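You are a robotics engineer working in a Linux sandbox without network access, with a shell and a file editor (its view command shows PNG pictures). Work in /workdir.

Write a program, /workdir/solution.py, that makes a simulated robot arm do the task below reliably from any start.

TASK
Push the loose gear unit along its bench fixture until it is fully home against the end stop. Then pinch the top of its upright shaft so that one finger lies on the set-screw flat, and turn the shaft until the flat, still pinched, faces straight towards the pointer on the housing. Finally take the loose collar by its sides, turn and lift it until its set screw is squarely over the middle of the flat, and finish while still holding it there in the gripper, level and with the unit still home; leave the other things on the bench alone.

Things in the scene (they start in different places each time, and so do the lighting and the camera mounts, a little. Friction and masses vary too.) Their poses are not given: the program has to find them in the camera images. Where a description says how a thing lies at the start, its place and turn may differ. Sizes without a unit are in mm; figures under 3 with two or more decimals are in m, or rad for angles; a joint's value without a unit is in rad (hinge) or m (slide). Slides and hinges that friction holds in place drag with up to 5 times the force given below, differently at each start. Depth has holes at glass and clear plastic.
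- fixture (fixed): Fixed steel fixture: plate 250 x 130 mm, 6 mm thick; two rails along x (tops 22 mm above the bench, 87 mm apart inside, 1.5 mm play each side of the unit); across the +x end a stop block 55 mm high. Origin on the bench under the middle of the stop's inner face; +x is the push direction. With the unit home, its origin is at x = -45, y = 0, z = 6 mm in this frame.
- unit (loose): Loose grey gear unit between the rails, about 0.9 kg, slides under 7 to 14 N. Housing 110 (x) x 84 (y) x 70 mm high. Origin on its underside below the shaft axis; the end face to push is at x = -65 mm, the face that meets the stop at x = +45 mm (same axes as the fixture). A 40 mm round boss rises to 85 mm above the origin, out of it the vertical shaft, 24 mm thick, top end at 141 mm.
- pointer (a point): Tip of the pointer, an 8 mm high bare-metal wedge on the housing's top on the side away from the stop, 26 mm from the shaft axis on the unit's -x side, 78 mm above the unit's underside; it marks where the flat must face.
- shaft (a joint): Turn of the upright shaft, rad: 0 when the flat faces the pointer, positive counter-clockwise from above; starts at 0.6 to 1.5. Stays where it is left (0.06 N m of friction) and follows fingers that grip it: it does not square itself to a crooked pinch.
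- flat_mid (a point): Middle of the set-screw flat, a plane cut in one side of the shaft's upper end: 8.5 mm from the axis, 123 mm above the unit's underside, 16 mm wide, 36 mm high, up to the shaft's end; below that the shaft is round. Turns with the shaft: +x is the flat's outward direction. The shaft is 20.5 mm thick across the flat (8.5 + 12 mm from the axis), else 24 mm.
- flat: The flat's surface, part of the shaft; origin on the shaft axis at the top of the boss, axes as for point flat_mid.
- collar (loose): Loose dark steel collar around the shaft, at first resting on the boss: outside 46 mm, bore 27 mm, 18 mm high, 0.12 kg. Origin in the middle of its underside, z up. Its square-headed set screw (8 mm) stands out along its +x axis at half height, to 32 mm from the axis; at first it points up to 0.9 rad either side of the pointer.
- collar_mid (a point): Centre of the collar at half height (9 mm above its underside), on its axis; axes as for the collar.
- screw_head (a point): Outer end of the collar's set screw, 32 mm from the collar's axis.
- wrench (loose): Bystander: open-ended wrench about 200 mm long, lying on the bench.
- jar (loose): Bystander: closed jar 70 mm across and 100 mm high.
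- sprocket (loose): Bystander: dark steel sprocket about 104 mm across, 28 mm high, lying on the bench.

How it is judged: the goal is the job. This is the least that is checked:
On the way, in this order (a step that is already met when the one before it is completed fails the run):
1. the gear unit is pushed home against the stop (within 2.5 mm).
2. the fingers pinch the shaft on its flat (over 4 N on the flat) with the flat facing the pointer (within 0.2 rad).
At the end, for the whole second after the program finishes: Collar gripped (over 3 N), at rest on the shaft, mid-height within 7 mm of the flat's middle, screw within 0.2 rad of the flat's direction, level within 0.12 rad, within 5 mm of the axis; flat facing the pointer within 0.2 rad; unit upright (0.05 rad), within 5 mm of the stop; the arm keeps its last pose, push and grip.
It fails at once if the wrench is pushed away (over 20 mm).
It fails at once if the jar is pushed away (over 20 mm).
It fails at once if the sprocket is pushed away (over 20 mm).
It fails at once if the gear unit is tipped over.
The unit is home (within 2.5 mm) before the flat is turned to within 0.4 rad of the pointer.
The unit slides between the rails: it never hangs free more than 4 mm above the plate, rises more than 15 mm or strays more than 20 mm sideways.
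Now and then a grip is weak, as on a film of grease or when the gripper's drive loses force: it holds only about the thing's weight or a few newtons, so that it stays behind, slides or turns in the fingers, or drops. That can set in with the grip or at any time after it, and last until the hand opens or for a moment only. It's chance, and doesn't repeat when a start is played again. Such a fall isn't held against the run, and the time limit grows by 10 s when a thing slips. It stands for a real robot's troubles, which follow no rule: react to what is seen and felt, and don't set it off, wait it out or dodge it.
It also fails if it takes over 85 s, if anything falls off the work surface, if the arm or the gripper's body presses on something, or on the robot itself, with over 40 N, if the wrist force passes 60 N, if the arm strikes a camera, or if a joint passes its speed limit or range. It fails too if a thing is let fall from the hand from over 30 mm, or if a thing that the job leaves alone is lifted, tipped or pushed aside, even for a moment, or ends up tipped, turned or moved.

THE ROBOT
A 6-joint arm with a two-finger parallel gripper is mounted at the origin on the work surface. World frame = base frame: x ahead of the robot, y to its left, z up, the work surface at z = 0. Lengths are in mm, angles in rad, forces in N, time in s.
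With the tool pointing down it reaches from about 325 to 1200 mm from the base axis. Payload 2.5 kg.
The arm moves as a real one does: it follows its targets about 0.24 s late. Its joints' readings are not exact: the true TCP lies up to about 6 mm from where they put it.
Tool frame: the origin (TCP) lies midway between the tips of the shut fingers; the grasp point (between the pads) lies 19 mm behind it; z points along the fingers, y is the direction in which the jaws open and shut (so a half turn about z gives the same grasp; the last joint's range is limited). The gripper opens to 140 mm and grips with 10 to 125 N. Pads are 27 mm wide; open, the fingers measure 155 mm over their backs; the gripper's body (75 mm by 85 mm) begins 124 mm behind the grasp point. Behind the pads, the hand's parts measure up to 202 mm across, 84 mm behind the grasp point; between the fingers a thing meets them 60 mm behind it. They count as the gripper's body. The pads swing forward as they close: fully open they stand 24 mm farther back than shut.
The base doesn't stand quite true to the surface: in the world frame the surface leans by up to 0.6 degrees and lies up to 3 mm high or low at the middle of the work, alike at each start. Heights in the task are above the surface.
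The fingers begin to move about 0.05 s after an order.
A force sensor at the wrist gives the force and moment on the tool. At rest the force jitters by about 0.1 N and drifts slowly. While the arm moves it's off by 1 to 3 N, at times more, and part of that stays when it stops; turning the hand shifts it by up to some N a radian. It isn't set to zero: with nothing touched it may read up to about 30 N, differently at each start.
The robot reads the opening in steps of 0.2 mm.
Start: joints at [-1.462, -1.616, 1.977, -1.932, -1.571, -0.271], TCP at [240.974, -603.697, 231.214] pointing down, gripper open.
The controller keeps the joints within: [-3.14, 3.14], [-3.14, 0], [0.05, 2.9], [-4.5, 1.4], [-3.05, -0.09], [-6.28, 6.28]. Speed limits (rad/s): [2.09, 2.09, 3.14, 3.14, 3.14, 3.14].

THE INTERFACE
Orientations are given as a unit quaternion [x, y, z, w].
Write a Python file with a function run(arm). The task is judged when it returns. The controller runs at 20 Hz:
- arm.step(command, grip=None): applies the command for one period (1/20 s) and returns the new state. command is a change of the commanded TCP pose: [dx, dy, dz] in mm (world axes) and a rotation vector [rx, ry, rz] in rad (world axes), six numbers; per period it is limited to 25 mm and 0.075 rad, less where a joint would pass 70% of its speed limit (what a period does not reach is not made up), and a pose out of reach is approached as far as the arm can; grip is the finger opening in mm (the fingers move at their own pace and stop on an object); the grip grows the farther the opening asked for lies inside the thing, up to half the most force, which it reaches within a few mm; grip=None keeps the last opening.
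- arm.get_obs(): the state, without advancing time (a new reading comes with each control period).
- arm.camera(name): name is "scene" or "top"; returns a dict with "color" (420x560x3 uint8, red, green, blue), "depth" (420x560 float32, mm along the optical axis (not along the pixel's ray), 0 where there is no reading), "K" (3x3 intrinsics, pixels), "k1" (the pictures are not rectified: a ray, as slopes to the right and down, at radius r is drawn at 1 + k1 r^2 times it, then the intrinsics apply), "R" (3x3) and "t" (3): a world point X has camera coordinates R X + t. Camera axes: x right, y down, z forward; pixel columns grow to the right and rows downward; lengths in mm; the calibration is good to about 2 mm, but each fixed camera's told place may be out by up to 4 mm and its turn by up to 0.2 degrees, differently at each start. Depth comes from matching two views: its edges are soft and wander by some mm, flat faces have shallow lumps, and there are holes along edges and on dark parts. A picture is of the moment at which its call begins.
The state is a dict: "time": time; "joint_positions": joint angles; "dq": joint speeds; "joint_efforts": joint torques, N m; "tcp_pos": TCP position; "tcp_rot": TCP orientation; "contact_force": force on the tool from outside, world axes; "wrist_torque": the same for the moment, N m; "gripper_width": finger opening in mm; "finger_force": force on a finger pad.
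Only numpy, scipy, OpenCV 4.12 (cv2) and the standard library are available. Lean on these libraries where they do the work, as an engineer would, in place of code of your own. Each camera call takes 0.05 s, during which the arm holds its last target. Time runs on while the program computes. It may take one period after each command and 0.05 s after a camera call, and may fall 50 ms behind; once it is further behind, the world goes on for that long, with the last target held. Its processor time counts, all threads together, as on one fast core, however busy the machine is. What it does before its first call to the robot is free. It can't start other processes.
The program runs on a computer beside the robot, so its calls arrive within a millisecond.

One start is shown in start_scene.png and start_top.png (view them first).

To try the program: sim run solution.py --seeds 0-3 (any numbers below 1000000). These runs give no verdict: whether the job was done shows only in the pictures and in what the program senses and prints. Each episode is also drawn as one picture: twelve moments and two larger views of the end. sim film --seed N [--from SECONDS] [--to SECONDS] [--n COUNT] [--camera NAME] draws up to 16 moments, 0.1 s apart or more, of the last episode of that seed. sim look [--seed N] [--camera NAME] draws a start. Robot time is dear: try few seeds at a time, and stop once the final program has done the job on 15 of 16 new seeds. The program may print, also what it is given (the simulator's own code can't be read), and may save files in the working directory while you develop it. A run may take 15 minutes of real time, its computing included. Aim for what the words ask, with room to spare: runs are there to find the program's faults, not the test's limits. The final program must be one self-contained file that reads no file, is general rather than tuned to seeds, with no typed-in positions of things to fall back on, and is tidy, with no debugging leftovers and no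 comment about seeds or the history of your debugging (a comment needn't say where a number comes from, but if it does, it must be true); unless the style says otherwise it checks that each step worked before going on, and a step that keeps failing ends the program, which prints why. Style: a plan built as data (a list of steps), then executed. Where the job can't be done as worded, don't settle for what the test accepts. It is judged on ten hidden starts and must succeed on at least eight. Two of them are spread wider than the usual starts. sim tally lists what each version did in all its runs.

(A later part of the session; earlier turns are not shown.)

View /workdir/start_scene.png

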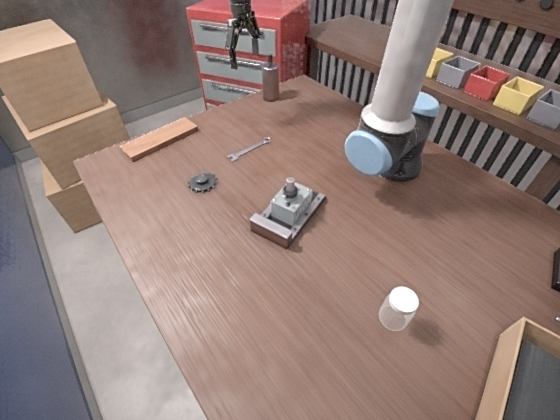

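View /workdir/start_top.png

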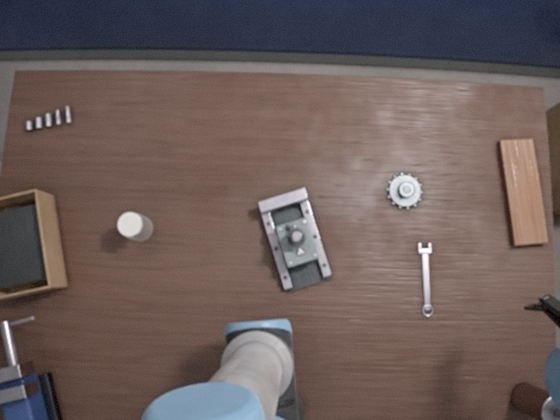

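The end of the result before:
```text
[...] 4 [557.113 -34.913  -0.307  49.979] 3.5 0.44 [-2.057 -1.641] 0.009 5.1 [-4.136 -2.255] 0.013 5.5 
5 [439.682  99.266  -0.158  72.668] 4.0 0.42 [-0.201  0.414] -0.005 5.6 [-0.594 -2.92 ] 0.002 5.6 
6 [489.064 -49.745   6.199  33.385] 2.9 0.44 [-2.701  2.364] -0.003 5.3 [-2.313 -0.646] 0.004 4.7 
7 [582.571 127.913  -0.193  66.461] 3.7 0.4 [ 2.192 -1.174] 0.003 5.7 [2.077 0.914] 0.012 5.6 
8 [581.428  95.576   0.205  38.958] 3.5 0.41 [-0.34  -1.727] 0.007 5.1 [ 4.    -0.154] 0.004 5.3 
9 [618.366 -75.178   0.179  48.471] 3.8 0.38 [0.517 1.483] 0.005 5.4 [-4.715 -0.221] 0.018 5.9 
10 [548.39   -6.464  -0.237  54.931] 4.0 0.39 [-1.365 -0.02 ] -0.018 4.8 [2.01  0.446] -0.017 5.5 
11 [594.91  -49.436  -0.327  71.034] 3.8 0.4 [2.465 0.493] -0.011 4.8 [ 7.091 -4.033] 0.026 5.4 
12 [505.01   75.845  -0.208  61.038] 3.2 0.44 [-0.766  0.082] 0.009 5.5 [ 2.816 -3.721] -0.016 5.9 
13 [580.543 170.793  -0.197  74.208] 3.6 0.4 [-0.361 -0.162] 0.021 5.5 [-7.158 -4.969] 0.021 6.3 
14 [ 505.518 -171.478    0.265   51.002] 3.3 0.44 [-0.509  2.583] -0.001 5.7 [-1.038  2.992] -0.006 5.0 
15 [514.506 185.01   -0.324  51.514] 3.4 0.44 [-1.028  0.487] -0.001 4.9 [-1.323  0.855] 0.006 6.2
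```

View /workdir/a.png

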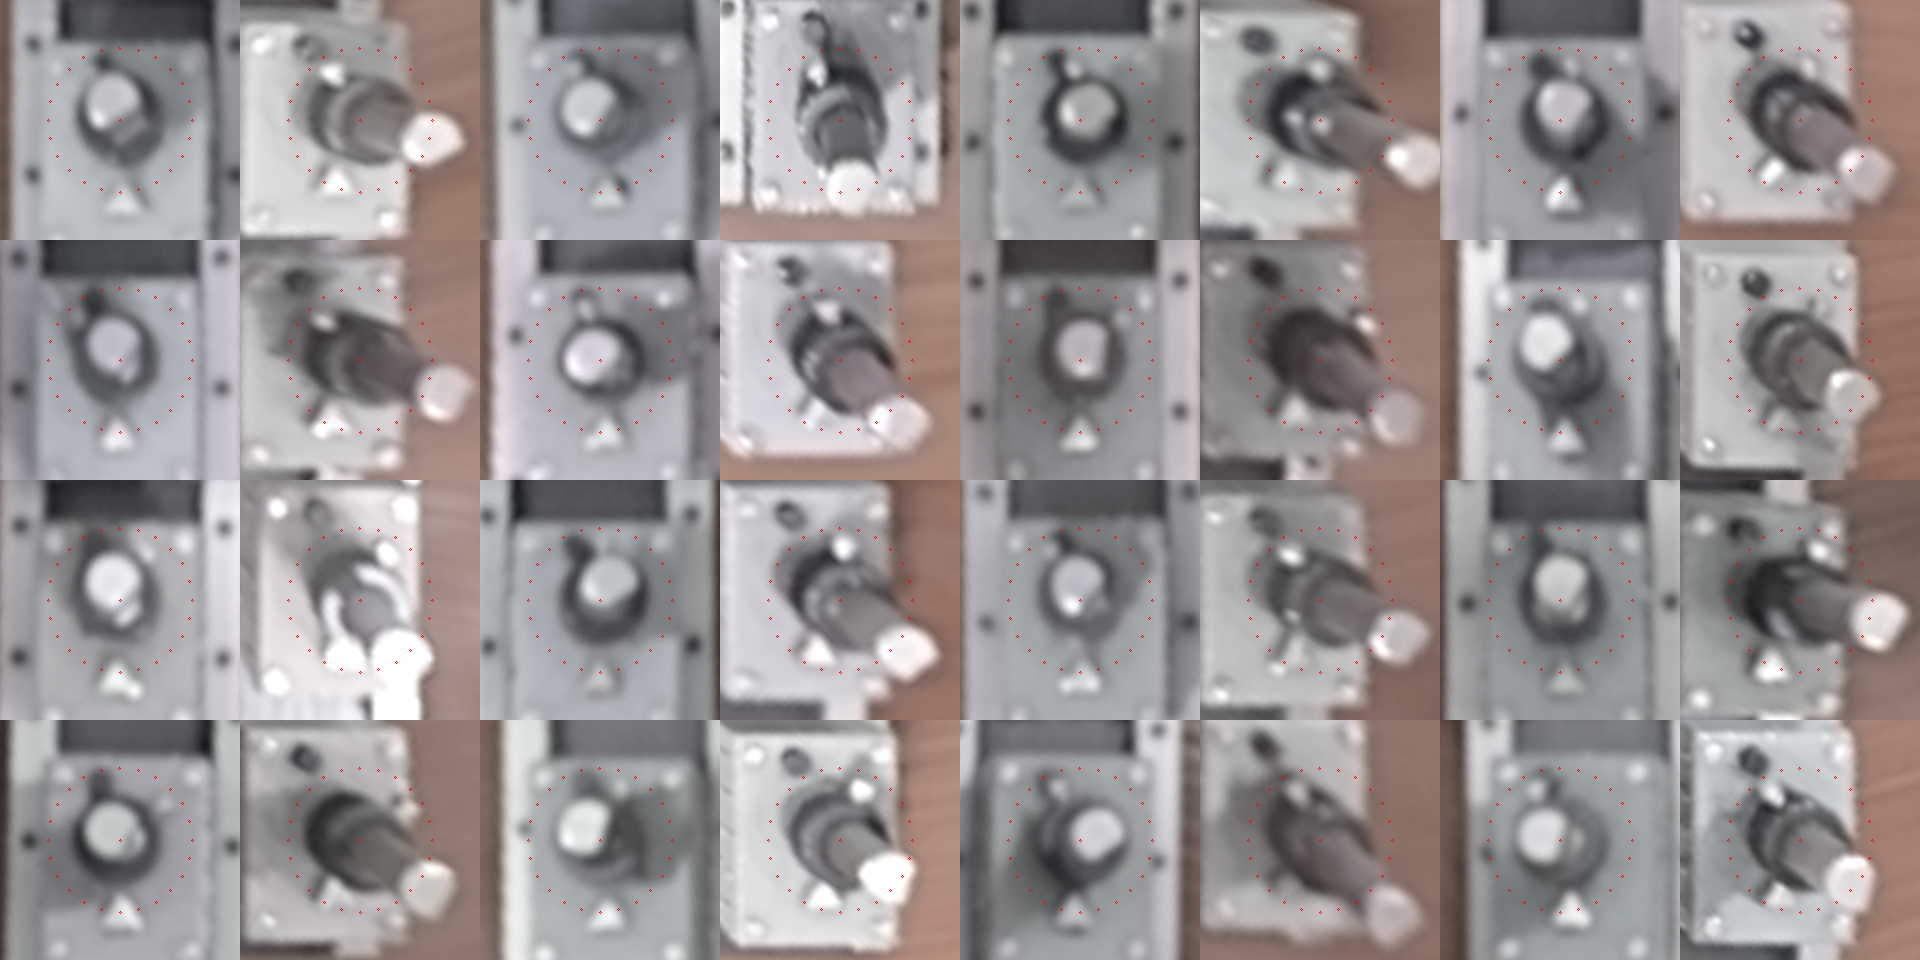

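```bash
cd /workdir; cat > mot.py <<'E'
from scipy.spatial.transform import Rotation
PERIOD=0.05
LOG=[]
class Hand:
    def __init__(self, arm):
        self.arm = arm
        self.state = arm.get_obs()
        self.pos = np.array(self.state["tcp_pos"], float)
        jaw = Rotation.from_quat(self.state["tcp_rot"]).apply([0, -1, 0])
        self.jaw = np.arctan2(jaw[1], jaw[0])
        self.opening = 140.0
    def step(self, shift=(0, 0, 0), turn=0.0):
        self.pos = self.pos + shift
        self.jaw += turn
        self.state = s= self.arm.step([*shift, 0, 0, turn], grip=self.opening)
        LOG.append([s['time'],*self.pos,self.jaw,self.opening,*s['tcp_pos'],*s['contact_force'],*s['wrist_torque'],s['gripper_width'],s['finger_force']])
        return self.state
    def wait(self, seconds):
        return [self.step() for _ in range(round(seconds / PERIOD))]
    def force(self, seconds=0.15):
        return np.mean([s["contact_force"] for s in self.wait(seconds)], axis=0)
    def move(self, pos, jaw=None, speed=350.0, spin=1.3, settle=0.4):
        shift = pos - self.pos
        turn = 0.0 if jaw is None else jaw - self.jaw
        count = max(1, int(np.ceil(max(np.linalg.norm(shift) / speed, abs(turn) / spin) / PERIOD)))
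        shares = np.convolve(np.ones(count), np.ones(4))
        for share in shares / shares.sum():
            self.step(share * shift, share * turn)
        self.wait(settle)
E
cat > e1.py <<'E'
import pickle
np.set_printoptions(precision=2,suppress=True,linewidth=200)
def run(arm):
    try: go(arm)
    finally: np.save('data/log.npy',LOG)
def go(arm):
    v=View([arm.camera('top') for i in range(4)])
    p,e=fit_depth(v); a,yaw,c=refine(v,p[:2],p[2]); yaw=wrap(yaw); gap=p[3]; ex=heading(yaw)
    h=Hand(arm); print(h.state['time'],a,yaw,gap); h.opening=0
    h.move(at_height(a,230),yaw+np.pi/2,settle=0); h.move(at_height(a,160),settle=.6)
    f0=h.force(); print('touch',h.state['time'])
    while h.pos[2]>133 and h.step([0,0,-.25])['contact_force'][2]-f0[2]<4: pass
    dz=h.state['tcp_pos'][2]-147; print(dz,h.state['time'])
    h.move(at_height(a,165),settle=0); b=a-ex*95
    h.move(at_height(b,165),settle=0); h.move(at_height(b,18+dz),speed=200,settle=.6)
    f0=h.force(); print('push',h.state['time'])
    for i in range(300):
        s=h.step([*(ex*(1 if (h.pos[:2]-b)@ex<gap+5 else .3)),0])
        if (f0-s['contact_force'])[:2]@ex>24: break
    print('end',s['time'],(s['tcp_pos'][:2]-b)@ex)
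    a=s['tcp_pos'][:2]+ex*78.5
    h.move(h.pos-[*(ex*15),0],settle=0); h.move(at_height(h.pos[:2],170),settle=0); h.opening=50
    h.move(at_height(a,170),settle=0); h.move(at_height(a,120+dz),speed=100,settle=.6)
    for j in (np.pi/2,0):
        h.move(h.pos,yaw+j,settle=.6); f0=h.force(); print('probe',h.state['time'])
        while h.opening>18:
            h.opening-=.7; s=h.step()
            if np.linalg.norm(s['contact_force']-f0)>5: break
        h.wait(.5); h.opening=50; h.wait(.5)
E
cat vis.py mot.py e1.py > t.py; sim run t.py --seeds 0
cat > pl.py <<'E'
import numpy as np,sys
L=np.load(sys.argv[1]); 
for r in sys.argv[2:]:
  a,b,k=map(float,r.split(':')); M=L[(L[:,0]>=a)&(L[:,0]<=b)].copy(); M[:,9:15]-=M[0,9:15]
  for m in M[::int(k)]: print('%.2f cmd %.1f %.1f %.1f %.2f g%.1f | %.1f %.1f %.1f | F %.1f %.1f %.1f | T %.2f %.2f %.3f | w %.1f ff %.1f'%tuple(m))
  print()
E
ls pics
```

```text
seed 0: ran (26.62 s, 0.17 s of it while the program computed)
  peaks (forces smoothed over 0.04 s; joint_speed as a share of its limit): {'wrist_N': 40.35, 'joint_speed': 0.4}
  printed:
    0.375 [624.22   5.79] -0.33850481507837316 41.331692505676926
    touch 3.725
    4.9382616691736985 5.575
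    push 7.875
    end 13.225 62.56738801500037
    probe 16.675
    probe 22.025
seed 0 drawn, picture: /workdir/pics/film_17_0.png
1 run
film_17_0.png
```

```bash
cd /workdir; python3 pl.py data/log.npy 5.2:6.1:1 7.8:12.7:4 12.7:13.7:1 16.6:19.2:2 22:24.6:2
```

View /workdir/pics/film_17_0.png

```text
5.22 cmd 624.2 5.8 152.5 1.23 g0.0 | 624.2 5.8 153.6 | F 0.0 0.0 0.0 | T 0.00 0.00 0.000 | w 0.0 ff 0.0
5.28 cmd 624.2 5.8 152.2 1.23 g0.0 | 624.2 5.8 153.3 | F -0.2 -0.1 -0.1 | T -0.02 0.01 -0.003 | w 0.0 ff 0.0
5.33 cmd 624.2 5.8 152.0 1.23 g0.0 | 624.2 5.8 153.1 | F -0.0 0.2 -0.4 | T -0.00 0.02 -0.003 | w 0.0 ff 0.0
5.38 cmd 624.2 5.8 151.8 1.23 g0.0 | 624.2 5.7 152.9 | F -0.1 0.5 -0.1 | T -0.01 0.01 -0.014 | w 0.0 ff 0.0
5.42 cmd 624.2 5.8 151.5 1.23 g0.0 | 624.2 5.8 152.6 | F -0.1 0.2 -0.1 | T -0.01 0.00 0.001 | w 0.0 ff 0.0
5.47 cmd 624.2 5.8 151.2 1.23 g0.0 | 624.2 5.8 152.4 | F -0.1 0.1 0.1 | T -0.01 0.01 0.000 | w 0.0 ff 0.0
5.53 cmd 624.2 5.8 151.0 1.23 g0.0 | 624.2 5.8 152.1 | F -0.0 -0.1 0.1 | T -0.00 -0.01 0.006 | w 0.0 ff 0.0
5.58 cmd 624.2 5.8 150.8 1.23 g0.0 | 624.3 5.8 151.9 | F -2.6 0.7 5.6 | T 0.15 0.96 -0.023 | w 0.0 ff 2.9
5.62 cmd 624.2 5.8 154.3 1.23 g0.0 | 624.4 5.8 151.9 | F -3.5 1.0 8.5 | T 0.22 1.21 -0.004 | w 0.0 ff 4.3
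5.67 cmd 624.2 5.8 157.9 1.23 g0.0 | 624.3 5.7 152.0 | F -1.0 0.5 2.7 | T 0.08 0.47 -0.007 | w 0.0 ff 1.4
5.72 cmd 624.2 5.8 161.4 1.23 g0.0 | 624.2 5.8 152.5 | F 0.5 -0.3 -0.3 | T -0.00 0.01 -0.012 | w 0.0 ff 0.0
5.78 cmd 624.2 5.8 165.0 1.23 g0.0 | 624.1 5.9 153.7 | F 0.1 -0.1 -0.3 | T 0.00 0.01 0.002 | w 0.0 ff 0.0
5.83 cmd 620.5 7.1 165.0 1.23 g0.0 | 624.1 5.8 155.7 | F 0.3 -0.1 -0.3 | T -0.01 -0.01 -0.003 | w 0.0 ff 0.0
5.88 cmd 613.0 9.7 165.0 1.23 g0.0 | 623.9 5.9 157.9 | F 1.2 -0.3 0.5 | T -0.04 -0.10 -0.011 | w 0.0 ff 0.0
5.92 cmd 601.8 13.7 165.0 1.23 g0.0 | 622.7 6.3 159.9 | F 1.9 -0.3 1.0 | T -0.08 -0.16 -0.004 | w 0.0 ff 0.0
5.97 cmd 586.9 18.9 165.0 1.23 g0.0 | 619.8 7.3 161.5 | F 2.0 -0.7 0.9 | T -0.09 -0.22 -0.016 | w 0.0 ff 0.0
6.03 cmd 571.9 24.2 165.0 1.23 g0.0 | 614.6 9.1 162.5 | F 1.7 0.3 0.9 | T -0.07 -0.24 0.006 | w 0.0 ff 0.0
6.08 cmd 557.0 29.5 165.0 1.23 g0.0 | 607.2 11.8 163.5 | F 1.5 0.9 0.4 | T -0.09 -0.20 -0.004 | w 0.0 ff 0.0

7.83 cmd 534.6 37.3 22.9 1.23 g0.0 | 534.6 37.4 23.0 | F 0.0 0.0 0.0 | T 0.00 0.00 0.000 | w 0.0 ff 0.0
8.03 cmd 537.4 36.3 22.9 1.23 g0.0 | 534.9 37.2 22.9 | F -0.1 -0.1 0.0 | T 0.00 0.02 0.030 | w 0.0 ff 0.0
8.22 cmd 541.2 35.0 22.9 1.23 g0.0 | 537.3 36.4 22.9 | F -0.6 -0.2 0.7 | T -0.01 0.03 0.025 | w 0.0 ff 0.0
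8.43 cmd 545.0 33.7 22.9 1.23 g0.0 | 540.7 35.2 22.9 | F -0.7 -0.6 0.6 | T -0.02 0.03 0.027 | w 0.0 ff 0.0
8.62 cmd 548.8 32.4 22.9 1.23 g0.0 | 544.5 33.9 22.9 | F -0.5 -1.1 -0.2 | T -0.03 0.02 0.030 | w 0.0 ff 0.0
8.82 cmd 552.5 31.0 22.9 1.23 g0.0 | 548.2 32.5 22.9 | F -0.6 -0.1 -0.4 | T -0.01 0.04 0.015 | w 0.0 ff 0.0
9.03 cmd 556.3 29.7 22.9 1.23 g0.0 | 552.0 31.2 22.9 | F -0.9 -0.8 0.6 | T -0.03 0.04 0.025 | w 0.0 ff 0.0
9.22 cmd 560.1 28.4 22.9 1.23 g0.0 | 555.6 30.0 22.8 | F -3.1 0.0 2.0 | T 0.20 0.69 0.019 | w 0.0 ff 1.1
9.43 cmd 563.8 27.0 22.9 1.23 g0.0 | 559.4 28.7 22.9 | F -2.7 0.4 2.3 | T 0.19 0.67 0.026 | w -0.0 ff 1.1
9.62 cmd 567.6 25.7 22.9 1.23 g0.0 | 563.1 27.3 22.8 | F -2.0 0.3 2.1 | T 0.21 0.65 0.032 | w -0.0 ff 1.1
9.82 cmd 571.4 24.4 22.9 1.23 g0.0 | 566.9 25.9 22.8 | F -2.1 0.1 1.5 | T 0.21 0.63 0.015 | w -0.0 ff 1.1
10.03 cmd 575.2 23.1 22.9 1.23 g0.0 | 570.7 24.6 22.8 | F -2.9 0.7 0.5 | T 0.18 0.64 0.034 | w -0.0 ff 1.1
10.22 cmd 578.9 21.7 22.9 1.23 g0.0 | 574.4 23.3 22.8 | F -2.9 0.6 1.1 | T 0.18 0.62 0.014 | w -0.0 ff 1.0
10.43 cmd 580.1 21.3 22.9 1.23 g0.0 | 577.7 22.2 22.8 | F -2.0 0.3 0.9 | T 0.18 0.57 0.013 | w -0.0 ff 1.0
10.62 cmd 581.2 20.9 22.9 1.23 g0.0 | 579.5 21.6 22.8 | F -2.3 0.3 1.1 | T 0.20 0.62 0.022 | w -0.0 ff 1.0
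10.82 cmd 582.3 20.5 22.9 1.23 g0.0 | 580.8 21.1 22.8 | F -2.6 -0.0 1.0 | T 0.18 0.60 0.027 | w -0.0 ff 1.0
11.03 cmd 583.5 20.1 22.9 1.23 g0.0 | 581.9 20.7 22.7 | F -2.4 0.3 0.9 | T 0.18 0.62 0.021 | w -0.0 ff 1.0
11.22 cmd 584.6 19.7 22.9 1.23 g0.0 | 583.1 20.3 22.8 | F -2.5 0.3 0.5 | T 0.17 0.60 0.030 | w -0.0 ff 1.0
11.43 cmd 585.7 19.3 22.9 1.23 g0.0 | 584.2 19.9 22.8 | F -2.6 -0.0 0.0 | T 0.17 0.62 0.033 | w -0.0 ff 1.0
11.62 cmd 586.9 18.9 22.9 1.23 g0.0 | 585.4 19.5 22.8 | F -2.8 0.3 0.7 | T 0.18 0.59 0.029 | w -0.0 ff 1.0
11.82 cmd 588.0 18.5 22.9 1.23 g0.0 | 586.4 19.1 22.7 | F -2.4 0.3 0.7 | T 0.18 0.60 0.017 | w -0.0 ff 1.0
12.03 cmd 589.1 18.1 22.9 1.23 g0.0 | 587.6 18.7 22.7 | F -2.2 -0.1 -0.0 | T 0.18 0.59 0.017 | w -0.0 ff 1.0
12.22 cmd 590.3 17.7 22.9 1.23 g0.0 | 588.7 18.3 22.8 | F -2.4 0.5 0.3 | T 0.18 0.60 0.014 | w -0.0 ff 1.0
12.43 cmd 591.4 17.3 22.9 1.23 g0.0 | 589.8 17.9 22.7 | F -2.5 0.7 0.1 | T 0.18 0.59 0.012 | w -0.0 ff 1.0
12.62 cmd 592.5 16.9 22.9 1.23 g0.0 | 591.0 17.5 22.8 | F -2.2 0.5 0.3 | T 0.16 0.59 0.027 | w -0.0 ff 1.0

12.72 cmd 593.1 16.8 22.9 1.23 g0.0 | 591.6 17.3 22.8 | F 0.0 0.0 0.0 | T 0.00 0.00 0.000 | w -0.0 ff 1.0
12.78 cmd 593.4 16.7 22.9 1.23 g0.0 | 591.8 17.2 22.7 | F -0.0 0.1 -0.3 | T 0.00 -0.01 0.003 | w -0.0 ff 1.0
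12.82 cmd 593.7 16.6 22.9 1.23 g0.0 | 592.0 17.1 22.7 | F 0.3 0.0 -0.2 | T -0.01 -0.01 0.001 | w -0.0 ff 1.0
12.88 cmd 593.9 16.5 22.9 1.23 g0.0 | 592.4 17.0 22.8 | F -0.0 0.0 -0.0 | T -0.01 -0.00 -0.007 | w -0.0 ff 1.0
12.93 cmd 594.2 16.4 22.9 1.23 g0.0 | 592.7 16.9 22.7 | F 0.1 -0.4 -0.2 | T -0.02 0.01 0.003 | w -0.0 ff 1.0
12.97 cmd 594.5 16.3 22.9 1.23 g0.0 | 592.9 16.8 22.7 | F 0.4 -0.4 -0.0 | T -0.00 -0.01 -0.004 | w -0.0 ff 1.0
13.03 cmd 594.8 16.2 22.9 1.23 g0.0 | 593.2 16.7 22.7 | F 0.3 -0.8 -0.2 | T -0.00 0.01 -0.004 | w -0.0 ff 1.0
13.07 cmd 595.1 16.1 22.9 1.23 g0.0 | 593.4 16.7 22.7 | F -3.8 2.4 5.0 | T 0.82 1.29 0.002 | w -0.0 ff 3.4
13.12 cmd 595.4 16.0 22.9 1.23 g0.0 | 593.6 16.7 22.7 | F -10.0 3.9 12.3 | T 1.26 3.09 0.002 | w 0.0 ff 6.5
13.18 cmd 595.6 15.9 22.9 1.23 g0.0 | 593.6 16.7 22.7 | F -16.1 5.3 19.0 | T 1.64 4.95 -0.002 | w 0.0 ff 9.6
13.22 cmd 595.9 15.8 22.9 1.23 g0.0 | 593.7 16.7 22.7 | F -22.2 6.2 25.5 | T 1.98 6.72 -0.017 | w 0.0 ff 12.6
13.28 cmd 592.4 17.0 22.9 1.23 g0.0 | 593.7 16.7 22.7 | F -27.4 7.4 31.0 | T 2.31 8.35 -0.027 | w 0.0 ff 15.4
13.32 cmd 588.8 18.2 22.9 1.23 g0.0 | 593.6 16.7 22.7 | F -19.2 5.2 21.4 | T 1.74 5.85 -0.008 | w 0.0 ff 11.2
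13.38 cmd 585.3 19.5 22.9 1.23 g0.0 | 593.4 16.8 22.8 | F 2.0 -0.2 -0.7 | T -0.06 -0.52 0.002 | w 0.0 ff 0.2
13.43 cmd 581.8 20.7 22.9 1.23 g0.0 | 592.6 17.0 22.9 | F 2.4 -0.7 0.5 | T -0.24 -0.64 -0.006 | w 0.0 ff 0.0
13.47 cmd 581.8 20.7 27.0 1.23 g0.0 | 590.8 17.6 23.0 | F 1.3 -0.8 0.2 | T -0.22 -0.59 0.006 | w 0.0 ff 0.0
13.53 cmd 581.8 20.7 35.2 1.23 g0.0 | 588.6 18.3 23.3 | F 1.2 -0.2 -0.9 | T -0.20 -0.53 -0.002 | w 0.0 ff 0.0
13.57 cmd 581.8 20.7 47.4 1.23 g0.0 | 586.5 19.0 24.5 | F 1.7 -1.1 -1.7 | T -0.19 -0.51 -0.003 | w 0.0 ff 0.0
13.62 cmd 581.8 20.7 63.8 1.23 g0.0 | 585.0 19.6 27.6 | F 0.9 -1.2 -2.6 | T -0.22 -0.53 -0.001 | w 0.0 ff 0.0
13.68 cmd 581.8 20.7 80.1 1.23 g0.0 | 584.0 19.9 33.1 | F 1.9 -0.6 -1.5 | T -0.19 -0.50 -0.007 | w 0.0 ff 0.0

16.62 cmd 667.7 -9.4 124.9 1.23 g50.0 | 667.7 -9.4 124.9 | F 0.0 0.0 0.0 | T 0.00 0.00 0.000 | w 50.0 ff 0.0
16.73 cmd 667.7 -9.4 124.9 1.23 g49.3 | 667.7 -9.4 124.9 | F 0.0 0.1 -0.1 | T 0.01 -0.00 0.014 | w 50.0 ff 0.0
16.82 cmd 667.7 -9.4 124.9 1.23 g47.9 | 667.7 -9.4 124.9 | F 0.0 -0.0 0.1 | T 0.00 -0.00 0.009 | w 48.6 ff 0.0
16.93 cmd 667.7 -9.4 124.9 1.23 g46.5 | 667.7 -9.4 124.9 | F 0.1 0.0 0.0 | T 0.01 0.00 0.005 | w 47.2 ff 0.0
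17.02 cmd 667.7 -9.4 124.9 1.23 g45.1 | 667.7 -9.4 124.9 | F -0.1 -0.1 -0.0 | T -0.00 -0.01 -0.010 | w 45.9 ff 0.0
17.12 cmd 667.7 -9.4 124.9 1.23 g43.7 | 667.7 -9.4 124.9 | F 0.1 -0.1 0.0 | T 0.00 -0.00 0.011 | w 44.3 ff 0.0
17.23 cmd 667.7 -9.4 124.9 1.23 g42.3 | 667.7 -9.4 124.9 | F 0.0 -0.1 0.0 | T 0.01 0.01 0.013 | w 43.0 ff 0.0
17.32 cmd 667.7 -9.4 124.9 1.23 g40.9 | 667.6 -9.4 124.8 | F -0.0 0.0 -0.2 | T -0.00 -0.00 0.018 | w 41.6 ff 0.0
17.43 cmd 667.7 -9.4 124.9 1.23 g39.5 | 667.7 -9.4 124.9 | F -0.0 -0.0 -0.0 | T 0.01 -0.01 0.002 | w 40.3 ff 0.0
17.52 cmd 667.7 -9.4 124.9 1.23 g38.1 | 667.7 -9.4 124.9 | F -0.1 0.1 0.1 | T -0.00 -0.00 -0.017 | w 38.9 ff 0.0
17.62 cmd 667.7 -9.4 124.9 1.23 g36.7 | 667.7 -9.4 124.9 | F 0.0 -0.1 -0.0 | T -0.00 -0.00 0.022 | w 37.4 ff 0.0
17.73 cmd 667.7 -9.4 124.9 1.23 g35.3 | 667.7 -9.4 124.9 | F -0.2 0.1 -0.2 | T 0.00 -0.01 0.004 | w 36.0 ff 0.0
17.82 cmd 667.7 -9.4 124.9 1.23 g33.9 | 667.7 -9.4 124.9 | F 0.2 -0.1 -0.0 | T 0.01 -0.00 -0.001 | w 34.6 ff 0.0
17.93 cmd 667.7 -9.4 124.9 1.23 g32.5 | 667.7 -9.4 124.9 | F -0.1 0.1 -0.0 | T -0.00 0.00 0.009 | w 33.3 ff 0.0
18.02 cmd 667.7 -9.4 124.9 1.23 g31.1 | 667.7 -9.4 125.0 | F 0.1 0.0 0.2 | T 0.01 -0.01 -0.001 | w 31.7 ff 0.0
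18.12 cmd 667.7 -9.4 124.9 1.23 g29.7 | 667.7 -9.4 124.9 | F -0.0 0.1 0.0 | T 0.00 -0.00 0.008 | w 30.4 ff 0.0
18.23 cmd 667.7 -9.4 124.9 1.23 g28.3 | 667.7 -9.4 124.9 | F -0.0 -0.2 0.0 | T -0.00 -0.01 0.017 | w 29.0 ff 0.0
18.32 cmd 667.7 -9.4 124.9 1.23 g26.9 | 667.7 -9.4 124.9 | F 0.0 -0.1 -0.0 | T -0.01 -0.00 0.003 | w 27.7 ff 0.0
18.43 cmd 667.7 -9.4 124.9 1.23 g25.5 | 667.7 -9.4 124.9 | F 0.0 0.0 0.1 | T 0.02 -0.01 0.011 | w 26.3 ff 0.0
18.52 cmd 667.7 -9.4 124.9 1.23 g24.1 | 667.7 -9.4 124.9 | F -0.0 -0.1 0.2 | T 0.01 -0.00 -0.005 | w 24.7 ff 0.0
18.62 cmd 667.7 -9.4 124.9 1.23 g22.7 | 667.7 -9.4 124.9 | F -0.8 -0.3 0.4 | T -0.14 0.24 -0.000 | w 23.6 ff 4.3
18.73 cmd 667.7 -9.4 124.9 1.23 g21.3 | 667.8 -9.5 125.0 | F -1.5 0.3 2.3 | T 0.02 0.51 -0.024 | w 22.7 ff 18.1
18.82 cmd 667.7 -9.4 124.9 1.23 g19.9 | 667.7 -9.4 125.0 | F -2.3 0.5 3.9 | T 0.11 0.82 -0.055 | w 21.8 ff 33.3
18.93 cmd 667.7 -9.4 124.9 1.23 g19.2 | 667.7 -9.4 125.1 | F -3.1 0.8 5.5 | T 0.20 1.14 -0.072 | w 21.1 ff 49.3
19.02 cmd 667.7 -9.4 124.9 1.23 g19.2 | 667.7 -9.4 125.1 | F -2.9 0.6 5.2 | T 0.18 1.08 -0.073 | w 21.1 ff 49.4
19.12 cmd 667.7 -9.4 124.9 1.23 g19.2 | 667.8 -9.4 125.2 | F -2.8 0.6 5.4 | T 0.20 1.11 -0.072 | w 21.1 ff 49.4

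22.02 cmd 667.7 -9.4 124.9 -0.34 g50.0 | 667.7 -9.3 124.9 | F 0.0 0.0 0.0 | T 0.00 0.00 0.000 | w 50.0 ff 0.0
22.12 cmd 667.7 -9.4 124.9 -0.34 g48.6 | 667.7 -9.4 124.9 | F -0.1 -0.1 0.1 | T -0.01 0.01 -0.022 | w 49.3 ff 0.0
22.23 cmd 667.7 -9.4 124.9 -0.34 g47.2 | 667.7 -9.4 124.9 | F -0.1 0.0 -0.2 | T -0.01 0.00 -0.001 | w 47.9 ff 0.0
22.32 cmd 667.7 -9.4 124.9 -0.34 g45.8 | 667.7 -9.4 124.9 | F -0.1 -0.0 -0.0 | T 0.00 0.01 -0.000 | w 46.6 ff 0.0
22.43 cmd 667.7 -9.4 124.9 -0.34 g44.4 | 667.7 -9.4 124.9 | F 0.1 0.0 0.2 | T -0.01 0.02 -0.013 | w 45.2 ff 0.0
22.52 cmd 667.7 -9.4 124.9 -0.34 g43.0 | 667.7 -9.4 125.0 | F -0.1 -0.0 -0.1 | T 0.01 0.01 -0.009 | w 43.6 ff 0.0
22.62 cmd 667.7 -9.4 124.9 -0.34 g41.6 | 667.7 -9.4 124.9 | F 0.0 -0.1 0.0 | T 0.01 0.01 -0.008 | w 42.3 ff 0.0
22.73 cmd 667.7 -9.4 124.9 -0.34 g40.2 | 667.7 -9.4 124.9 | F -0.2 -0.1 -0.2 | T -0.00 0.00 -0.011 | w 41.0 ff 0.0
22.82 cmd 667.7 -9.4 124.9 -0.34 g38.8 | 667.7 -9.3 124.9 | F -0.1 0.3 -0.2 | T 0.01 -0.00 -0.028 | w 39.6 ff 0.0
22.93 cmd 667.7 -9.4 124.9 -0.34 g37.4 | 667.7 -9.4 124.9 | F 0.1 0.1 0.2 | T 0.01 0.00 -0.028 | w 38.0 ff 0.0
23.02 cmd 667.7 -9.4 124.9 -0.34 g36.0 | 667.7 -9.3 124.9 | F -0.0 0.1 0.1 | T 0.01 0.00 -0.032 | w 36.7 ff 0.0
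23.12 cmd 667.7 -9.4 124.9 -0.34 g34.6 | 667.7 -9.4 124.9 | F -0.2 -0.1 0.2 | T -0.01 0.00 -0.002 | w 35.3 ff 0.0
23.23 cmd 667.7 -9.4 124.9 -0.34 g33.2 | 667.7 -9.4 124.9 | F -0.2 0.2 -0.0 | T 0.00 0.01 -0.012 | w 34.0 ff 0.0
23.32 cmd 667.7 -9.4 124.9 -0.34 g31.8 | 667.7 -9.4 124.9 | F -0.3 -0.0 -0.1 | T 0.01 0.01 -0.021 | w 32.6 ff 0.0
23.43 cmd 667.7 -9.4 124.9 -0.34 g30.4 | 667.7 -9.4 124.9 | F 0.1 -0.1 0.0 | T 0.02 0.01 -0.009 | w 31.0 ff 0.0
23.52 cmd 667.7 -9.4 124.9 -0.34 g29.0 | 667.7 -9.4 124.9 | F -0.2 0.0 0.2 | T -0.01 0.00 -0.016 | w 29.7 ff 0.0
23.62 cmd 667.7 -9.4 124.9 -0.34 g27.6 | 667.7 -9.4 124.9 | F -0.0 -0.1 -0.1 | T -0.02 0.00 -0.007 | w 28.4 ff 0.0
23.73 cmd 667.7 -9.4 124.9 -0.34 g26.2 | 667.7 -9.4 124.9 | F -0.1 -0.1 -0.0 | T 0.00 0.01 -0.005 | w 27.0 ff 0.0
23.82 cmd 667.7 -9.4 124.9 -0.34 g24.8 | 667.7 -9.4 124.9 | F 0.0 0.1 0.2 | T 0.01 0.01 -0.015 | w 25.4 ff 0.0
23.93 cmd 667.7 -9.4 124.9 -0.34 g23.4 | 667.7 -9.4 124.9 | F -0.1 -0.1 -0.1 | T -0.01 0.01 -0.014 | w 24.1 ff 0.0
24.02 cmd 667.7 -9.4 124.9 -0.34 g22.0 | 667.8 -9.4 125.0 | F 0.6 -0.2 -0.3 | T -0.09 -0.24 0.003 | w 22.9 ff 6.4
24.12 cmd 667.7 -9.4 124.9 -0.34 g20.6 | 667.9 -9.4 125.0 | F 0.8 -0.5 0.4 | T -0.08 -0.23 0.022 | w 22.1 ff 19.7
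24.23 cmd 667.7 -9.4 124.9 -0.34 g19.2 | 667.9 -9.4 125.1 | F 0.5 -0.3 2.0 | T -0.06 -0.05 0.045 | w 21.1 ff 34.3
24.32 cmd 667.7 -9.4 124.9 -0.34 g17.8 | 668.0 -9.5 125.2 | F -0.1 -0.4 3.1 | T -0.01 0.14 0.075 | w 20.5 ff 49.6
24.43 cmd 667.7 -9.4 124.9 -0.34 g17.8 | 667.9 -9.5 125.2 | F -0.2 -0.4 3.7 | T -0.03 0.22 0.095 | w 20.0 ff 57.6
24.52 cmd 667.7 -9.4 124.9 -0.34 g17.8 | 667.9 -9.4 125.2 | F -0.3 -0.4 3.6 | T -0.02 0.21 0.098 | w 20.0 ff 57.6
```

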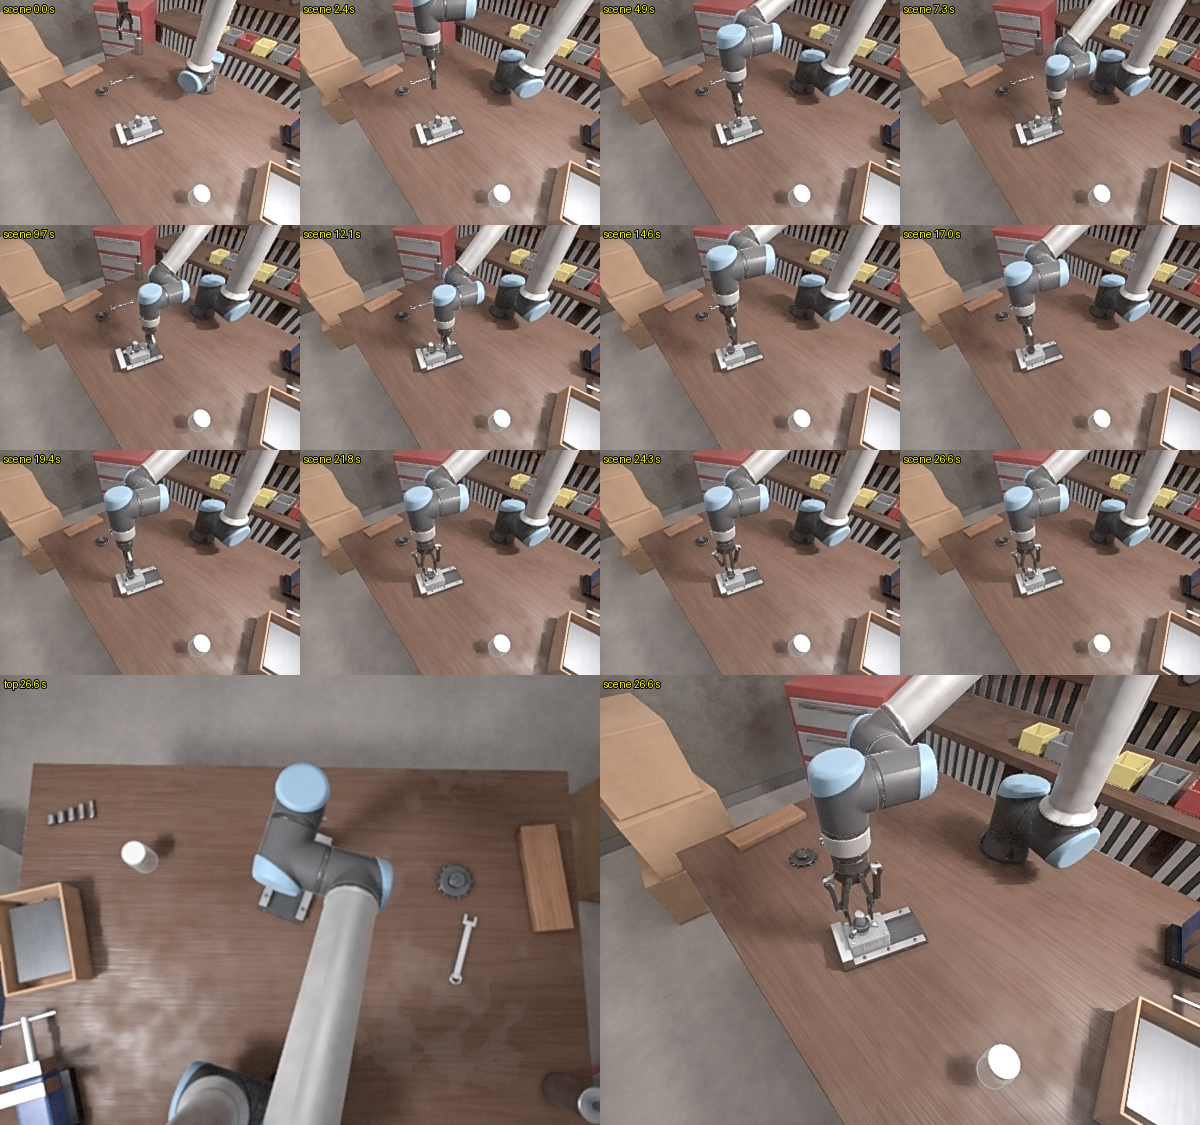

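```bash
cd /workdir; cat > e2.py <<'E'
import pickle
np.set_printoptions(precision=2,suppress=True,linewidth=200)
def run(arm):
    try: go(arm)
    finally: np.save('data/log.npy',LOG)
def gauge(h,size,start):
    u=heading(h.jaw); h.opening=start; h.wait(.1); f0=h.force(); touch=None; rec=[]
    while h.opening>size-8:
        h.opening-=.5; s=h.step(); w,ff=s['gripper_width'],s['finger_force']; side=(s['contact_force']-f0)[:2]@u
        if ff>.2:
            rec.append((w,ff,side))
            if w>size+1 and abs(side)>.5:
                h.opening=w+1; h.move(h.pos+[*(u*np.sign(side)*(w-size)/2),0],settle=.3); print('shift',np.sign(side)*(w-size)/2); h.opening=size+2;h.wait(.15); f0=h.force(); rec=[]
        if ff>16: break
    r=np.array(rec); m=r[:,1]>5; w0=np.mean(r[m,0]+.062*r[m,1])
    return w0,r
def go(arm):
    v=View([arm.camera('top') for i in range(4)])
    p,e=fit_depth(v); a,yaw,c=refine(v,p[:2],p[2]); yaw=wrap(yaw); gap=p[3]; ex=heading(yaw); seen=a+gap*ex
    h=Hand(arm); print(h.state['time'],a,yaw,gap); h.opening=0
    h.move(at_height(a,230),yaw+np.pi/2,settle=0); h.move(at_height(a,160),settle=.6)
    f0=h.force()
    while h.pos[2]>133 and h.step([0,0,-.3])['finger_force']<.5: pass
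    dz=h.state['tcp_pos'][2]-147; print(dz,h.state['time'])
    h.move(at_height(a,165),settle=0); b=a-ex*95
    h.move(at_height(b,165),settle=0); h.move(at_height(b,18+dz),speed=200,settle=.6)
    f0=h.force(); F=[]
    for i in range(300):
        s=h.step([*(ex*(1.5 if (h.pos[:2]-b)@ex<gap+5 else .3)),0]); F.append((f0-s['contact_force'])[:2]@ex)
        if F[-1]>17: break
    print('end',s['time'],(s['tcp_pos'][:2]-b)@ex-gap-16.5,np.median(F))
    a=s['tcp_pos'][:2]+ex*78.5
    h.move(h.pos-[*(ex*15),0],settle=0); h.move(at_height(h.pos[:2],170),settle=0); h.opening=50
    h.move(at_height(a,170),settle=0); h.move(at_height(a,120+dz),speed=100,settle=.6)
    h.opening=42;h.wait(.2);gauge(h,24,42)
    for j in np.arange(2.0,-.01,-.125):
        h.opening=30; h.wait(.15)
        h.move(h.pos,yaw+j,settle=.25); w,r=gauge(h,24,26); print('%.2f %.2f'%(j,w),r[:4].ravel())
    h.opening=70; a=h.pos[:2].copy(); out=[]
    j=yaw+np.pi/2; tot=0
    for k,dt in enumerate([1.2,1.0,.9,0]):
        h.opening=70;h.wait(.3)
        h.move(at_height(a,180),settle=0); h.move(at_height(a+[-30,-200],200),yaw+np.pi/2,settle=.4)
        out.append({n:View([arm.camera(n) for i in range(5)]).__dict__ for n in ('top','scene')})
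        if not dt: break
        h.move(at_height(a,180),j,settle=0);h.move(at_height(a,90+dz),speed=150)
        h.opening=54;h.wait(.2)
        w,r=gauge(h,46,52); print('collar',w,r[:4].ravel()); h.opening=42;h.wait(.2)
        j+=dt; h.move(at_height(a,92+dz),j); print(h.state['finger_force'],h.state['gripper_width']); h.move(at_height(a,90+dz),settle=.2)
    pickle.dump((seen,yaw,out),open('data/turn_%d.pkl'%int(p[0]),'wb'))
E
cat vis.py mot.py e2.py > t.py; sim run t.py --seeds 2-3
```

```text
seed 2: ran (73.25 s, 0.15 s of it while the program computed)
  peaks (forces smoothed over 0.04 s; joint_speed as a share of its limit): {'wrist_N': 36.49, 'joint_speed': 0.48}
  printed:
    0.35 [ 446.98 -118.23] -0.28548884406761843 51.59134048620289
    6.59533666002207 4.5
    end 11.15 1.5583971296148533 2.1355486119255365
    shift -2.9625000000000004
    2.00 23.94 [24.52  0.4  -0.74 24.07  0.92 -1.69 23.62  4.44 -1.53 23.4   9.41 -1.08]
    1.88 23.94 [24.07  0.86 -1.96 23.62  4.5  -1.7  23.4   9.51 -1.34 22.95 14.73 -1.09]
    1.75 23.87 [24.07  0.71 -1.25 23.62  3.9  -1.29 23.4   8.57 -1.22 22.95 13.62 -0.84]
    1.62 23.68 [24.07  0.31 -0.84 23.62  2.48 -0.91 23.17  6.8  -0.51 22.95 11.66 -0.19]
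    1.50 23.51 [23.62  1.62 -0.59 23.17  5.48 -0.22 22.95 10.07  0.13 22.5  15.04  0.33]
    1.38 23.43 [23.62  1.15 -0.4  23.17  4.75  0.22 22.95  9.01  0.81 22.5  13.67  1.08]
    1.25 23.13 [23.62  0.29  0.42 23.17  2.87  1.11 22.72  6.86  1.44 22.5  11.32  1.67]
    1.12 22.73 [23.62  0.3   0.32 22.95  1.14  2.07 22.72  3.46  2.13 22.27  7.56  2.35]
    1.00 22.11 [22.95  0.69  1.51 22.5   0.94  1.72 22.05  2.62  1.62 21.82  6.7   1.86]
    0.88 21.40 [22.05  0.93  1.69 21.6   0.92  1.56 21.15  4.32  1.84 20.93  8.87  2.11]
    0.75 20.55 [21.6   0.66  1.21 21.15  0.9   1.29 20.48  1.25  1.17 20.25  5.64  1.18]
    0.62 21.13 [21.15  2.33 -1.   20.7   6.82 -0.84 20.48 11.72 -0.93 20.03 16.69 -0.57]
    0.50 21.86 [22.5   0.55 -0.87 22.05  1.44 -2.41 21.6   4.46 -2.27 21.37  9.01 -2.17]
    0.38 22.49 [22.95  0.73 -1.21 22.5   1.67 -1.82 22.27  5.6  -2.21 21.82 10.07 -2.14]
    0.25 22.98 [23.62  0.44 -0.88 23.17  1.41 -2.4  22.72  5.32 -2.32 22.27  9.77 -2.44]
    0.12 23.29 [23.62  0.69 -1.42 23.17  3.74 -1.85 22.72  8.03 -1.58 22.5  12.71 -1.42]
    0.00 23.46 [23.62  1.19 -0.64 23.17  4.95 -0.36 22.95  9.28 -0.24 22.5  14.18  0.01]
    collar 45.59081321167807 [45.67  2.35 -0.4  45.23  6.32 -0.11 45.   10.72  0.18 44.55 15.38 -0.35]
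    35.43708431068808 43.2
    collar 45.59409800627019 [45.67  2.36  0.58 45.23  6.36  0.47 45.   10.78  0.74 44.55 15.44  0.81]
    35.52390056778677 43.2
    collar 45.6005960996603 [45.67  2.48 -0.08 45.23  6.47  0.23 45.   10.89  0.27 44.55 15.54  0.54]
    35.62020835233852 43.2
seed 3: ran (74.71 s, 0.16 s of it while the program computed)
  peaks (forces smoothed over 0.04 s; joint_speed as a share of its limit): {'wrist_N': 32.42, 'joint_speed': 0.48}
  printed:
    0.3583 [560.06 -21.95] 0.05433952568036249 72.83458536469966
    5.42590664958837 5.0583
    end 12.4083 1.134537467664046 1.741445953605331
    shift -0.8249999999999993
    2.00 23.71 [24.52  0.6  -1.2  24.07  0.73 -1.37 23.62  2.73 -1.17 23.17  7.24 -0.62]
    1.88 23.53 [23.62  1.36 -0.73 23.17  5.58 -0.35 22.95 10.4   0.21 22.5  15.46  0.38]
    1.75 23.44 [23.62  1.21 -0.69 23.17  4.9  -0.27 22.95  9.22  0.39 22.5  13.93  0.88]
    1.62 23.18 [23.62  0.29 -0.2  23.17  3.41  0.54 22.72  7.55  1.   22.5  12.1   1.29]
    1.50 22.82 [22.95  1.1   1.71 22.72  4.59  2.03 22.27  8.87  2.25 22.05 13.43  2.09]
    1.38 22.34 [22.95  0.64  1.24 22.5   0.95  1.49 22.27  4.22  1.92 21.82  8.51  2.47]
    1.25 21.63 [22.5   0.46  1.12 22.05  0.84  1.91 21.6   2.44  2.02 21.15  6.65  2.08]
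    1.12 20.86 [21.6   0.9   2.15 21.15  0.78  1.67 20.7   3.65  1.6  20.25  8.38  1.79]
    1.00 20.91 [20.93  0.65  0.58 20.7   4.48  0.7  20.25  9.23  0.8  20.03 14.19  0.45]
    0.88 21.72 [22.05  0.81 -1.55 21.6   2.52 -1.46 21.37  6.84 -1.33 20.93 11.53 -1.09]
    0.75 22.34 [22.95  0.48 -0.81 22.5   0.93 -1.54 22.05  4.02 -1.67 21.82  8.36 -1.81]
    0.62 22.81 [23.62  0.63 -1.59 23.17  1.42 -3.18 22.72  4.26 -3.28 22.27  8.61 -3.27]
    0.50 23.17 [24.07  0.5  -1.4  23.62  1.26 -2.79 23.17  3.2  -3.4  22.72  7.36 -3.13]
    0.38 23.44 [24.07  0.46 -1.22 23.62  1.25 -2.47 23.17  4.75 -2.59 22.95  9.07 -2.32]
    0.25 23.53 [23.62  1.29 -1.   23.17  5.58 -1.24 22.95 10.42 -1.46 22.5  15.48 -1.66]
    0.12 23.71 [23.62  2.8  -0.37 23.17  7.32 -0.31 22.95 12.17 -0.4  22.72 17.26 -0.57]
    0.00 23.90 [24.07  0.36  0.67 23.62  3.93  0.84 23.4   8.84  0.62 22.95 14.    0.15]
    collar 46.32123726403059 [46.57  1.15 -0.66 46.12  4.53 -0.55 45.9   8.49 -0.26 45.45 12.75 -0.15]
    42.15531659181579 43.65
    collar 46.32628229376959 [46.57  1.16  0.39 46.12  4.59  0.38 45.9   8.57  0.51 45.45 12.83  0.47]
    42.27083668811247 43.65
    collar 46.33577110448602 [46.57  1.3   0.42 46.12  4.73  0.23 45.9   8.72  0.37 45.45 12.99  0.53]
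    42.42201704324543 43.65
seed 2 drawn, picture: /workdir/pics/film_19_2.png
seed 3 drawn, picture: /workdir/pics/film_19_3.png
2 run
```

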